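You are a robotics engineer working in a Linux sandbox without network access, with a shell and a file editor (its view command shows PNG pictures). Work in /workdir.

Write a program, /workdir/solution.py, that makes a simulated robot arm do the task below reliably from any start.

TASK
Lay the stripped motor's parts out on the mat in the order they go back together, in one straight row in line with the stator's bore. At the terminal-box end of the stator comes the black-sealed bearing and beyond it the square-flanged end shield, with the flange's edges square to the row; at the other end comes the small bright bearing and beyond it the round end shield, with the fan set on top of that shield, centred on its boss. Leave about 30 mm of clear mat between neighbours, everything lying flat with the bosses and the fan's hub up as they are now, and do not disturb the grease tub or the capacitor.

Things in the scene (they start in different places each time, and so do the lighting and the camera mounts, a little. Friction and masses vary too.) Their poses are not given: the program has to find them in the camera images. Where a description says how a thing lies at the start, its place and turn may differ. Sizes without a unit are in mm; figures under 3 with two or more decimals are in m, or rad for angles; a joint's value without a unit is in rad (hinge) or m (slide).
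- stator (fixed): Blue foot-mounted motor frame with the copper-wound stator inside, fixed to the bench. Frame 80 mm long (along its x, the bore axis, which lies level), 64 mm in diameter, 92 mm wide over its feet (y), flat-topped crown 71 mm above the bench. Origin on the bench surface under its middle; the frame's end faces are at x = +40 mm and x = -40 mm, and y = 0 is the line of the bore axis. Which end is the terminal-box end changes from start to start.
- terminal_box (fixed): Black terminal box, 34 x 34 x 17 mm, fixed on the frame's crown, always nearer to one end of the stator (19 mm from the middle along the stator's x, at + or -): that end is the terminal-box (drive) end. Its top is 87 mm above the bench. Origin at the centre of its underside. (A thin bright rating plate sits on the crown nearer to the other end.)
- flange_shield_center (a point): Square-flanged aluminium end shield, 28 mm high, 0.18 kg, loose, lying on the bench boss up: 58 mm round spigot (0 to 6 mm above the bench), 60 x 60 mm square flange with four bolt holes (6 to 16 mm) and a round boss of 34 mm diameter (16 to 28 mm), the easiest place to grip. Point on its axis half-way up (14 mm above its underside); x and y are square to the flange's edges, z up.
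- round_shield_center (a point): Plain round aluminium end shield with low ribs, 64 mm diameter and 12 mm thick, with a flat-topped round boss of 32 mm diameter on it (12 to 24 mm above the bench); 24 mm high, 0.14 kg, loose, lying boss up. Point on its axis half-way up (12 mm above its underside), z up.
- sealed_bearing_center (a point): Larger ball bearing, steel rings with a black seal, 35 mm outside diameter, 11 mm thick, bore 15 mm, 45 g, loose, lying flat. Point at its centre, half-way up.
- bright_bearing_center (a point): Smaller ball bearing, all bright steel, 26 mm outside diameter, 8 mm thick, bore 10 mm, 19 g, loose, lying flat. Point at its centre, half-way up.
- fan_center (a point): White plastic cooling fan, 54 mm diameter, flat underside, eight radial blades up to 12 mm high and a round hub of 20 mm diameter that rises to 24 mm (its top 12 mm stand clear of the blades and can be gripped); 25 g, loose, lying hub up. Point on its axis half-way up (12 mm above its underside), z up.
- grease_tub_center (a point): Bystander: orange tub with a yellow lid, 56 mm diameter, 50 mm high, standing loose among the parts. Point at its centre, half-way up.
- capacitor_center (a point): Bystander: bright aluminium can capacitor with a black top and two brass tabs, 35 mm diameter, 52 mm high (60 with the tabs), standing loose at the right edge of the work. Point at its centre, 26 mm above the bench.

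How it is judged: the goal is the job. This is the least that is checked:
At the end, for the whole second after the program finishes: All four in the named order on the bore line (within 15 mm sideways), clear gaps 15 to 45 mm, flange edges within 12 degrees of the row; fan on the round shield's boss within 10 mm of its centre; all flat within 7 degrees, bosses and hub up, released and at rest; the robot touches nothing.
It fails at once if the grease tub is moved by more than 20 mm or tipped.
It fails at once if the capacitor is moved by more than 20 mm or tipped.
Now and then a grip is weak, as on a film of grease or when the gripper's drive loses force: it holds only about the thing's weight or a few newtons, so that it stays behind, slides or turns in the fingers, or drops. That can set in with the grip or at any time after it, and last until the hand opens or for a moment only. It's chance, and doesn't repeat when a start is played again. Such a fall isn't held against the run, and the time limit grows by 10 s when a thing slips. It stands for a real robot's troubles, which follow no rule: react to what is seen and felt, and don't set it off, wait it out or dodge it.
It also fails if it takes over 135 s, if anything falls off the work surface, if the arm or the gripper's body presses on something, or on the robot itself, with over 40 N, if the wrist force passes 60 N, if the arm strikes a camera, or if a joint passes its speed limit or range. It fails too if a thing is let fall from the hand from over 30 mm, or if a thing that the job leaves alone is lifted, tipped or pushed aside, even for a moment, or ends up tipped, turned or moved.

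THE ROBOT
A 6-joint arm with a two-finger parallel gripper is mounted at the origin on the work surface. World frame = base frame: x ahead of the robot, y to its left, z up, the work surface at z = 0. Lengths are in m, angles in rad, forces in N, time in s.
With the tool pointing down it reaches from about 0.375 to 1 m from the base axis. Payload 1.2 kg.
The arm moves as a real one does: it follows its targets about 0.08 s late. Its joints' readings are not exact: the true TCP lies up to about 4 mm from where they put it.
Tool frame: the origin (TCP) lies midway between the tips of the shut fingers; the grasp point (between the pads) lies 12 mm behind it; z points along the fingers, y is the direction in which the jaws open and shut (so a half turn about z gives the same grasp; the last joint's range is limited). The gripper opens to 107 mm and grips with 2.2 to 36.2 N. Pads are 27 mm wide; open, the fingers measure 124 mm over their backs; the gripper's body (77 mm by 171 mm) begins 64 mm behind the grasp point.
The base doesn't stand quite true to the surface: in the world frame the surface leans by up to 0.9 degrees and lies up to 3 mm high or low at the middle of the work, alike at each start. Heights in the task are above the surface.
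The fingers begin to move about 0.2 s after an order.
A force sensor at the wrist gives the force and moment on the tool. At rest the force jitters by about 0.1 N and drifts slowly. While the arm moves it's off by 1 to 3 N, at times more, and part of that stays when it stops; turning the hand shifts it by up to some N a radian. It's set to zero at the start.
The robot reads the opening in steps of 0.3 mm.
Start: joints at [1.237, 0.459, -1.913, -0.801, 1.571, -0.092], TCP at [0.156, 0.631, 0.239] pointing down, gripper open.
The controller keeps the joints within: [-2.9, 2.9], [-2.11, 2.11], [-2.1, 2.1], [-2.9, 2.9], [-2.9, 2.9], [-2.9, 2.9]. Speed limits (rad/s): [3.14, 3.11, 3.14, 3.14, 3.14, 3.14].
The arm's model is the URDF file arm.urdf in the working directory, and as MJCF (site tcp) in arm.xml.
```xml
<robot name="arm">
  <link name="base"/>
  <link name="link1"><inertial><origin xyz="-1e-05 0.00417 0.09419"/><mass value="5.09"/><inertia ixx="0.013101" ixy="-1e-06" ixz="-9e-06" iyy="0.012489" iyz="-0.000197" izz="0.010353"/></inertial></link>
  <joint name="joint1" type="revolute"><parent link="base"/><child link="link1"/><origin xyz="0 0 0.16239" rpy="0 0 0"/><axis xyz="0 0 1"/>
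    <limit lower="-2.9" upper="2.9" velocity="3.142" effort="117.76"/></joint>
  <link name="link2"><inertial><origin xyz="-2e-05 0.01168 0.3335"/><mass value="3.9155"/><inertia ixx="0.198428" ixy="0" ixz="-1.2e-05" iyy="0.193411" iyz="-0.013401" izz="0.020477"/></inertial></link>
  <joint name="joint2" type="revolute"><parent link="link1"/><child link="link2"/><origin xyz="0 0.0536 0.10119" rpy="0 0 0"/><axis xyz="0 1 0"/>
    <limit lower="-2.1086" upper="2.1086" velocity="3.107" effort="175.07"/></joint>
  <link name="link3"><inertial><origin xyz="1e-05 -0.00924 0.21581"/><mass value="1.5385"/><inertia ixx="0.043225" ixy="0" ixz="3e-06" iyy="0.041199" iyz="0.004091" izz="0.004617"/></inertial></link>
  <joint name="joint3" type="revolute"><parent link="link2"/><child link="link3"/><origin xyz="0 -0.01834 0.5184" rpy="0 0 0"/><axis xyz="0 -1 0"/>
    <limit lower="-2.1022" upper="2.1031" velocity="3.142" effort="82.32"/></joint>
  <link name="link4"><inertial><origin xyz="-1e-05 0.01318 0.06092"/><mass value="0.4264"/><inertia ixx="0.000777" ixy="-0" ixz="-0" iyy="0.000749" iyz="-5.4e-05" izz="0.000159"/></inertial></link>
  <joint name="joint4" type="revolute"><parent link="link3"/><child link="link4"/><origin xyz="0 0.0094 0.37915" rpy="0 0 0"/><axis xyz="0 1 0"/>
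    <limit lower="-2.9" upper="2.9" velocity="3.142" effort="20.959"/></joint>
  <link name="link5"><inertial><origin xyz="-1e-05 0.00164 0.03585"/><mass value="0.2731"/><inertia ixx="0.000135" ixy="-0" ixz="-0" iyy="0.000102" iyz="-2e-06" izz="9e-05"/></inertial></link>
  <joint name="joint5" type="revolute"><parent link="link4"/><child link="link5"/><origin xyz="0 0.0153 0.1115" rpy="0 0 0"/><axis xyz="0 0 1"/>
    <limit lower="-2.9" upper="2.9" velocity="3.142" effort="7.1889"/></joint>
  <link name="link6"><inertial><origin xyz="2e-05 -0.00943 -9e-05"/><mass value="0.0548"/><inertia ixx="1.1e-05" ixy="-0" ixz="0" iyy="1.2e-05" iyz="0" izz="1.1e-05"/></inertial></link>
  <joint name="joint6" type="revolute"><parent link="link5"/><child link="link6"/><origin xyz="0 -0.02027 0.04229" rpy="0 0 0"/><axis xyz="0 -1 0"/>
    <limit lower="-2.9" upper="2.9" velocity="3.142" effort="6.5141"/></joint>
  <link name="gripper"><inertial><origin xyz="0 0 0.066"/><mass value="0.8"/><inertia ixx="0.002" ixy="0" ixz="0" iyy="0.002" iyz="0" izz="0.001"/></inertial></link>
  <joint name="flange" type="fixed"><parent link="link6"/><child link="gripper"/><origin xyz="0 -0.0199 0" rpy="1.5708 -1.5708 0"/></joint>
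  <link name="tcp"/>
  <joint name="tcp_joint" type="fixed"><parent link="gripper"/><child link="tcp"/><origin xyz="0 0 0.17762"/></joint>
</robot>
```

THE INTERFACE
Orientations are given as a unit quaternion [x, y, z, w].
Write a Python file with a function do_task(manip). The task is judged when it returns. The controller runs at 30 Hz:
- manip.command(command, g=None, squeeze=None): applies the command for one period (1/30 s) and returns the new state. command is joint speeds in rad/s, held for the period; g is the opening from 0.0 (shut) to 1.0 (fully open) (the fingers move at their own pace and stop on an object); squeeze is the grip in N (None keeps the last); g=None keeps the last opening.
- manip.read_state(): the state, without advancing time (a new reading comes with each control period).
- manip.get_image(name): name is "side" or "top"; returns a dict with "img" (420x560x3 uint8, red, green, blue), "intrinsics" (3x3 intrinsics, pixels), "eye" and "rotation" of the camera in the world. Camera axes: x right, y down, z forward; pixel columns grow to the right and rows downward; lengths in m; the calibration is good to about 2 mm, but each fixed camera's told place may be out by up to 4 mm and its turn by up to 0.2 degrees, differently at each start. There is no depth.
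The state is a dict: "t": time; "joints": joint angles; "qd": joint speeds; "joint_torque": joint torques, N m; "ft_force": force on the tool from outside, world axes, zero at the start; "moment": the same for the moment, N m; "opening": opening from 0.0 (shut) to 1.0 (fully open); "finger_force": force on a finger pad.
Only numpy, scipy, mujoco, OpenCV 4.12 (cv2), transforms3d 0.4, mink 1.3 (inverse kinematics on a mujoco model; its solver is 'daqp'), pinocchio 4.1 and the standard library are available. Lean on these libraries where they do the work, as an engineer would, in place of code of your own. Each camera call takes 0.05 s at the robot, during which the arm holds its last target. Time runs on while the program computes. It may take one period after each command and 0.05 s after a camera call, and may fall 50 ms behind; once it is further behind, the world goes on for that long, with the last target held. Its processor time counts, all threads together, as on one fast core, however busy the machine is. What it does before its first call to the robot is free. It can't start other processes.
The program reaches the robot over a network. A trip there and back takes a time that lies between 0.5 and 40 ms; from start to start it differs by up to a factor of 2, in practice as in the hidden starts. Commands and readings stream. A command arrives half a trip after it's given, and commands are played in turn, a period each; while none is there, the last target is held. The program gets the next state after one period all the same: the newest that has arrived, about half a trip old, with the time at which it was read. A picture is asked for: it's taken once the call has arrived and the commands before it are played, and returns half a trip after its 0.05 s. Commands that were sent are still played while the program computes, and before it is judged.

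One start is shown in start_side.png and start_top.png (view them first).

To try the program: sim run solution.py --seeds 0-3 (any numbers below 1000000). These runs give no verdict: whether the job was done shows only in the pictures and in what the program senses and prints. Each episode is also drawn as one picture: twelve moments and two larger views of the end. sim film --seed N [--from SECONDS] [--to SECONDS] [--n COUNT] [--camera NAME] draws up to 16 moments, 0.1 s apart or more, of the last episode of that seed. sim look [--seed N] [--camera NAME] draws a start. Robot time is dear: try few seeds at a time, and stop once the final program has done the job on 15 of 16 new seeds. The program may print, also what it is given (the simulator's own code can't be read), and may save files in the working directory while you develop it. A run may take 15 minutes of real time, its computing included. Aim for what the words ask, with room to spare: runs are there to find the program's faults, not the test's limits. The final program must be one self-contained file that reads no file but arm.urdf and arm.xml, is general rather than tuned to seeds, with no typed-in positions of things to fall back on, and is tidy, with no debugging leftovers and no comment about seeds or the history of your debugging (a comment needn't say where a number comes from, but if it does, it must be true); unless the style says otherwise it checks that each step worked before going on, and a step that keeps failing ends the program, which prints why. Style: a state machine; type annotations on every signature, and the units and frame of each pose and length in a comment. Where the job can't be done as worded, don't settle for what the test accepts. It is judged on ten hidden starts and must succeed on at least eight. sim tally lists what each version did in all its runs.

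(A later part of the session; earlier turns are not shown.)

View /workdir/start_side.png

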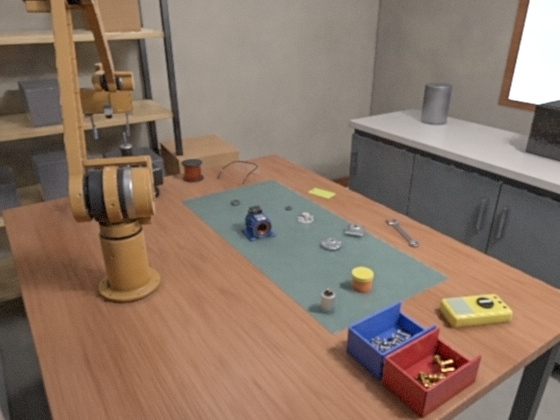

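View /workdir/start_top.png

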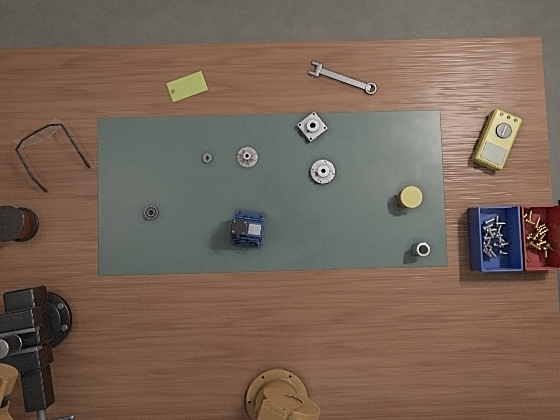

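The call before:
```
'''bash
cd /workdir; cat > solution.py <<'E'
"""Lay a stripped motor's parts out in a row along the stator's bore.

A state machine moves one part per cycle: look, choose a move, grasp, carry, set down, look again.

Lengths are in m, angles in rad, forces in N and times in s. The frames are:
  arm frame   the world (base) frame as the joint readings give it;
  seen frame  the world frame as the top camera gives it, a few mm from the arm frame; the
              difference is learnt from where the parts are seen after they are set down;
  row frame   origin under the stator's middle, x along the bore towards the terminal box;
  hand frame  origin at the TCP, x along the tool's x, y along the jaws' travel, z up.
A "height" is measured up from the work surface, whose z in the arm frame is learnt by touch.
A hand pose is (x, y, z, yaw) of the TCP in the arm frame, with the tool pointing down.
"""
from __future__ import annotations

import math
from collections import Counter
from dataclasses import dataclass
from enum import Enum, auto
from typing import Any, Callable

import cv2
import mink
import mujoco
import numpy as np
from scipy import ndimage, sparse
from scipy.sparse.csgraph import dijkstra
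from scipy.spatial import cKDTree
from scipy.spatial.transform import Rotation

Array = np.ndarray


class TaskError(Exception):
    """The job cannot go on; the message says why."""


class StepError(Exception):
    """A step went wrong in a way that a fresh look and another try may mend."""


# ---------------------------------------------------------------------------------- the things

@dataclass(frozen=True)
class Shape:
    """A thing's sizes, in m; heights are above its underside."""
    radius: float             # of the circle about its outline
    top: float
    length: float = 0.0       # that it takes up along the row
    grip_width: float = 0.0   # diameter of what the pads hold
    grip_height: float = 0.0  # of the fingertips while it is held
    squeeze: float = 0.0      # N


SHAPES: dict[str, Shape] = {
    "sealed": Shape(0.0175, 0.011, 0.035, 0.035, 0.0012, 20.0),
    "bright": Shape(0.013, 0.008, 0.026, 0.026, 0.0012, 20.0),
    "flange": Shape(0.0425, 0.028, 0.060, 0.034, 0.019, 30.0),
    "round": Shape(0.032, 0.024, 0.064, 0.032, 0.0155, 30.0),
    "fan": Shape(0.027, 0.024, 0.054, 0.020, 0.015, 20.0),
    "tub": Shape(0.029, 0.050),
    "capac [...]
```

```text
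0 5  sea(c0.2 o14 h22 L11) bri(c0.6 o14 h22 L72) rou(c0.0 o14 h22 L16) fan(c0.0 o14 h34 L49) fla(c0.1 o14 h22 L58) | 0.44 0.16 0.02
1 5  sea(c0.2 o14 h22 L19) bri(c0.3 o14 h22 L24) fla(c0.1 o14 h22 L22) rou(c0.0 o14 h22 L23) fan(c0.3 o14 h34 L66) | 0.41 0.15 0.02
2 7  bri(c0.8 o14 h22 L17) rou(c0.0 o14 h22 L8) fla(c0.0 o14 h22 L8) sea(c0.3 o14 h22 L63) fan(c0.0 o14 h22 L7) rou(c0.1 o14 h22 L36) fan(c0.0 o14 h34 L12) | 0.43 0.13 0.03
3 5  bri(c0.7 o14 h22 L18) rou(c0.0 o14 h22 L69) sea(c1.8 o14 h22 L26) fan(c0.0 o14 h34 L45) fla(c0.2 o14 h22 L10) | 0.42 0.16 0.02
4 5  sea(c0.4 o14 h22 L12) bri(c0.4 o14 h22 L14) fla(c0.2 o14 h22 L23) rou(c0.0 o14 h22 L16) fan(c0.0 o14 h34 L63) | 0.39 0.16 0.03
5 5  sea(c0.5 o14 h22 L53) fla(c0.3 o14 h22 L16) bri(c1.0 o14 h22 L6) rou(c0.0 o14 h22 L15) fan(c0.0 o14 h34 L35) | 0.40 0.17 0.03
6 6  sea(c0.4 o14 h22 L50) bri(c0.9 o14 h22 L49) fla(c0.5 o14 h22 L25) fan(c0.0 o14 h22 L9) rou(c0.0 o14 h22 L38) fan(c0.0 o14 h34 L12) | 0.38 0.17 0.02
7 5  sea(c0.3 o14 h22 L56) bri(c0.6 o14 h22 L24) fla(c0.1 o14 h22 L67) rou(c0.1 o14 h22 L59) fan(c0.0 o14 h34 L68) | 0.41 0.15 0.02
8 5  sea(c0.6 o14 h22 L25) bri(c0.5 o14 h22 L8) fla(c0.2 o14 h22 L34) rou(c0.0 o14 h22 L47) fan(c0.0 o14 h34 L61) | 0.39 0.16 0.02
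9 5  sea(c0.3 o14 h22 L50) bri(c0.5 o14 h22 L50) fla(c0.3 o14 h22 L69) rou(c0.0 o14 h22 L31) fan(c0.0 o14 h34 L33) | 0.40 0.16 0.03
10 5  sea(c0.2 o14 h22 L19) bri(c1.0 o14 h22 L35) fla(c0.1 o14 h22 L11) rou(c0.0 o14 h22 L17) fan(c0.0 o14 h34 L9) | 0.40 0.16 0.02
11 5  sea(c0.3 o14 h22 L37) bri(c0.4 o14 h22 L27) fla(c0.3 o14 h22 L71) rou(c0.0 o14 h22 L20) fan(c0.0 o14 h34 L69) | 0.39 0.17 0.03
12 5  sea(c0.3 o14 h22 L22) bri(c0.7 o14 h22 L30) fla(c0.2 o14 h22 L56) rou(c0.0 o14 h22 L74) fan(c0.0 o14 h34 L13) | 0.40 0.15 0.03
13 5  sea(c0.3 o14 h22 L39) bri(c0.6 o14 h22 L10) fla(c0.3 o14 h22 L19) rou(c0.1 o14 h22 L75) fan(c0.0 o14 h34 L26) | 0.40 0.16 0.02
14 5  sea(c0.2 o14 h22 L7) bri(c0.7 o14 h22 L32) fla(c0.3 o14 h22 L64) rou(c0.0 o14 h22 L25) fan(c0.0 o14 h34 L31) | 0.41 0.15 0.03
15 5  sea(c0.3 o14 h22 L59) fla(c0.2 o14 h22 L11) bri(c0.8 o14 h22 L41) rou(c0.0 o14 h22 L42) fan(c0.1 o14 h34 L24) | 0.38 0.16 0.02
16 5  sea(c0.3 o14 h22 L31) bri(c0.4 o14 h22 L22) fla(c0.2 o14 h22 L14) rou(c0.1 o14 h22 L53) fan(c0.0 o14 h34 L32) | 0.38 0.17 0.03
17 5  sea(c0.2 o14 h22 L24) bri(c0.4 o14 h22 L24) fla(c0.3 o14 h22 L49) rou(c0.0 o14 h22 L39) fan(c0.0 o14 h34 L55) | 0.38 0.17 0.02
18 5  sea(c0.2 o14 h22 L5) bri(c0.5 o14 h22 L63) fla(c0.1 o14 h22 L14) rou(c0.0 o14 h22 L20) fan(c0.0 o14 h34 L49) | 0.38 0.17 0.02
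19 5  sea(c0.1 o14 h22 L15) bri(c0.4 o14 h22 L17) fla(c0.0 o14 h22 L64) rou(c0.0 o14 h22 L22) fan(c0.0 o14 h34 L28) | 0.37 0.16 0.03
20 5  sea(c0.2 o14 h22 L55) fla(c0.2 o14 h22 L70) bri(c0.7 o14 h22 L22) rou(c0.0 o14 h22 L23) fan(c0.2 o14 h34 L61) | 0.39 0.16 0.03
21 11  rou(c0.1 o14 h22 L5) bri(c0.5 o14 h22 L33) fan(c0.0 o14 h34 L20) fla(c2.6 o14 h22 L70) sea(c0.0 o14 h22 L4) sea(c0.0 o14 h22 L0) sea(c0.0 o14 h22 L0) sea(c0.0 o14 h22 L0) sea(c0.0 o14 h22 L0) sea(c0.0 o14 h22 L0) sea(c0.0 o14 h22 L0) sea(c0.0 o14 h22 L0) | 0.40 0.16 0.02
22 5  bri(c0.6 o14 h22 L28) fla(c0.1 o14 h22 L21) rou(c0.0 o14 h22 L10) sea(c1.6 o14 h22 L42) fan(c0.0 o14 h34 L28) | 0.39 0.16 0.03
23 6  sea(c0.3 o14 h22 L50) fla(c0.1 o14 h22 L62) fan(c0.1 o14 h22 L9) rou(c0.0 o14 h22 L11) bri(c1.0 o14 h22 L74) fan(c0.0 o14 h34 L12) | 0.38 0.17 0.02
24 5  sea(c0.2 o14 h22 L18) bri(c0.7 o14 h22 L58) fla(c0.2 o14 h22 L20) rou(c0.0 o14 h22 L13) fan(c0.0 o14 h34 L15) | 0.39 0.16 0.02
25 5  sea(c0.3 o14 h22 L48) bri(c0.4 o14 h22 L29) fla(c0.3 o14 h22 L66) rou(c0.1 o14 h22 L52) fan(c0.0 o14 h34 L26) | 0.42 0.15 0.03
26 5  sea(c0.3 o14 h22 L60) fla(c0.2 o14 h22 L30) bri(c0.8 o14 h22 L24) rou(c0.0 o14 h22 L15) fan(c0.0 o14 h34 L35) | 0.40 0.16 0.03
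27 5  sea(c0.3 o14 h22 L59) fla(c0.0 o14 h22 L19) bri(c0.6 o14 h22 L71) rou(c0.0 o14 h22 L20) fan(c0.0 o14 h34 L45) | 0.41 0.15 0.03
28 5  sea(c0.2 o14 h22 L24) bri(c0.6 o14 h22 L12) fla(c0.3 o14 h22 L53) rou(c1.3 o14 h22 L83) fan(c0.1 o14 h34 L84) | 0.41 0.15 0.03
29 5  sea(c0.3 o14 h22 L14) bri(c0.5 o14 h22 L24) fla(c0.3 o14 h22 L31) rou(c0.0 o14 h22 L58) fan(c0.0 o14 h34 L17) | 0.41 0.15 0.03
30 5  sea(c0.2 o14 h22 L20) fla(c0.0 o14 h22 L27) bri(c0.8 o14 h22 L35) rou(c0.0 o14 h22 L1) fan(c0.0 o14 h34 L19) | 0.40 0.16 0.02
31 5  sea(c0.3 o14 h22 L36) bri(c0.5 o14 h22 L19) fla(c0.1 o14 h22 L79) rou(c0.0 o14 h22 L28) fan(c0.0 o14 h34 L47) | 0.40 0.15 0.03
32 5  sea(c0.8 o14 h22 L39) fla(c0.1 o14 h22 L58) rou(c0.1 o14 h22 L6) bri(c0.7 o14 h22 L58) fan(c0.1 o14 h34 L69) | 0.41 0.15 0.03
33 5  sea(c0.3 o14 h22 L48) bri(c0.5 o14 h22 L1) fla(c0.2 o14 h22 L69) rou(c0.0 o14 h22 L29) fan(c0.0 o14 h34 L41) | 0.44 0.15 0.03
34 5  sea(c0.2 o14 h22 L12) fla(c0.1 o14 h22 L69) bri(c0.7 o14 h22 L21) rou(c0.0 o14 h22 L31) fan(c0.0 o14 h34 L31) | 0.39 0.17 0.03
35 5  sea(c0.3 o14 h22 L32) bri(c0.5 o14 h22 L13) fla(c0.2 o14 h22 L43) rou(c0.0 o14 h22 L62) fan(c0.0 o14 h34 L46) | 0.41 0.15 0.03
36 5  sea(c0.4 o14 h22 L68) bri(c0.5 o14 h22 L54) fla(c0.1 o14 h22 L39) rou(c0.0 o14 h22 L33) fan(c0.3 o14 h34 L70) | 0.40 0.15 0.03
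37 5  sea(c0.3 o14 h22 L53) fla(c0.1 o14 h22 L10) rou(c0.0 o14 h22 L22) bri(c1.2 o14 h22 L22) fan(c0.0 o14 h34 L24) | 0.41 0.16 0.03
38 5  sea(c0.2 o14 h22 L15) bri(c0.7 o14 h22 L37) fla(c0.1 o14 h22 L38) rou(c0.0 o14 h22 L28) fan(c0.0 o14 h34 L20) | 0.41 0.14 0.02
39 5  fla(c0.2 o14 h22 L62) bri(c0.7 o14 h22 L15) rou(c0.0 o14 h22 L18) sea(c1.5 o14 h22 L37) fan(c0.0 o14 h34 L51) | 0.40 0.16 0.03
{'stator': 0.57, 'tub': 0.75, 'capacitor': 0.82, 'flange': 0.9, 'round': 0.9, 'fan': 0.73, 'sealed': 0.8, 'bright': 0.77}
```

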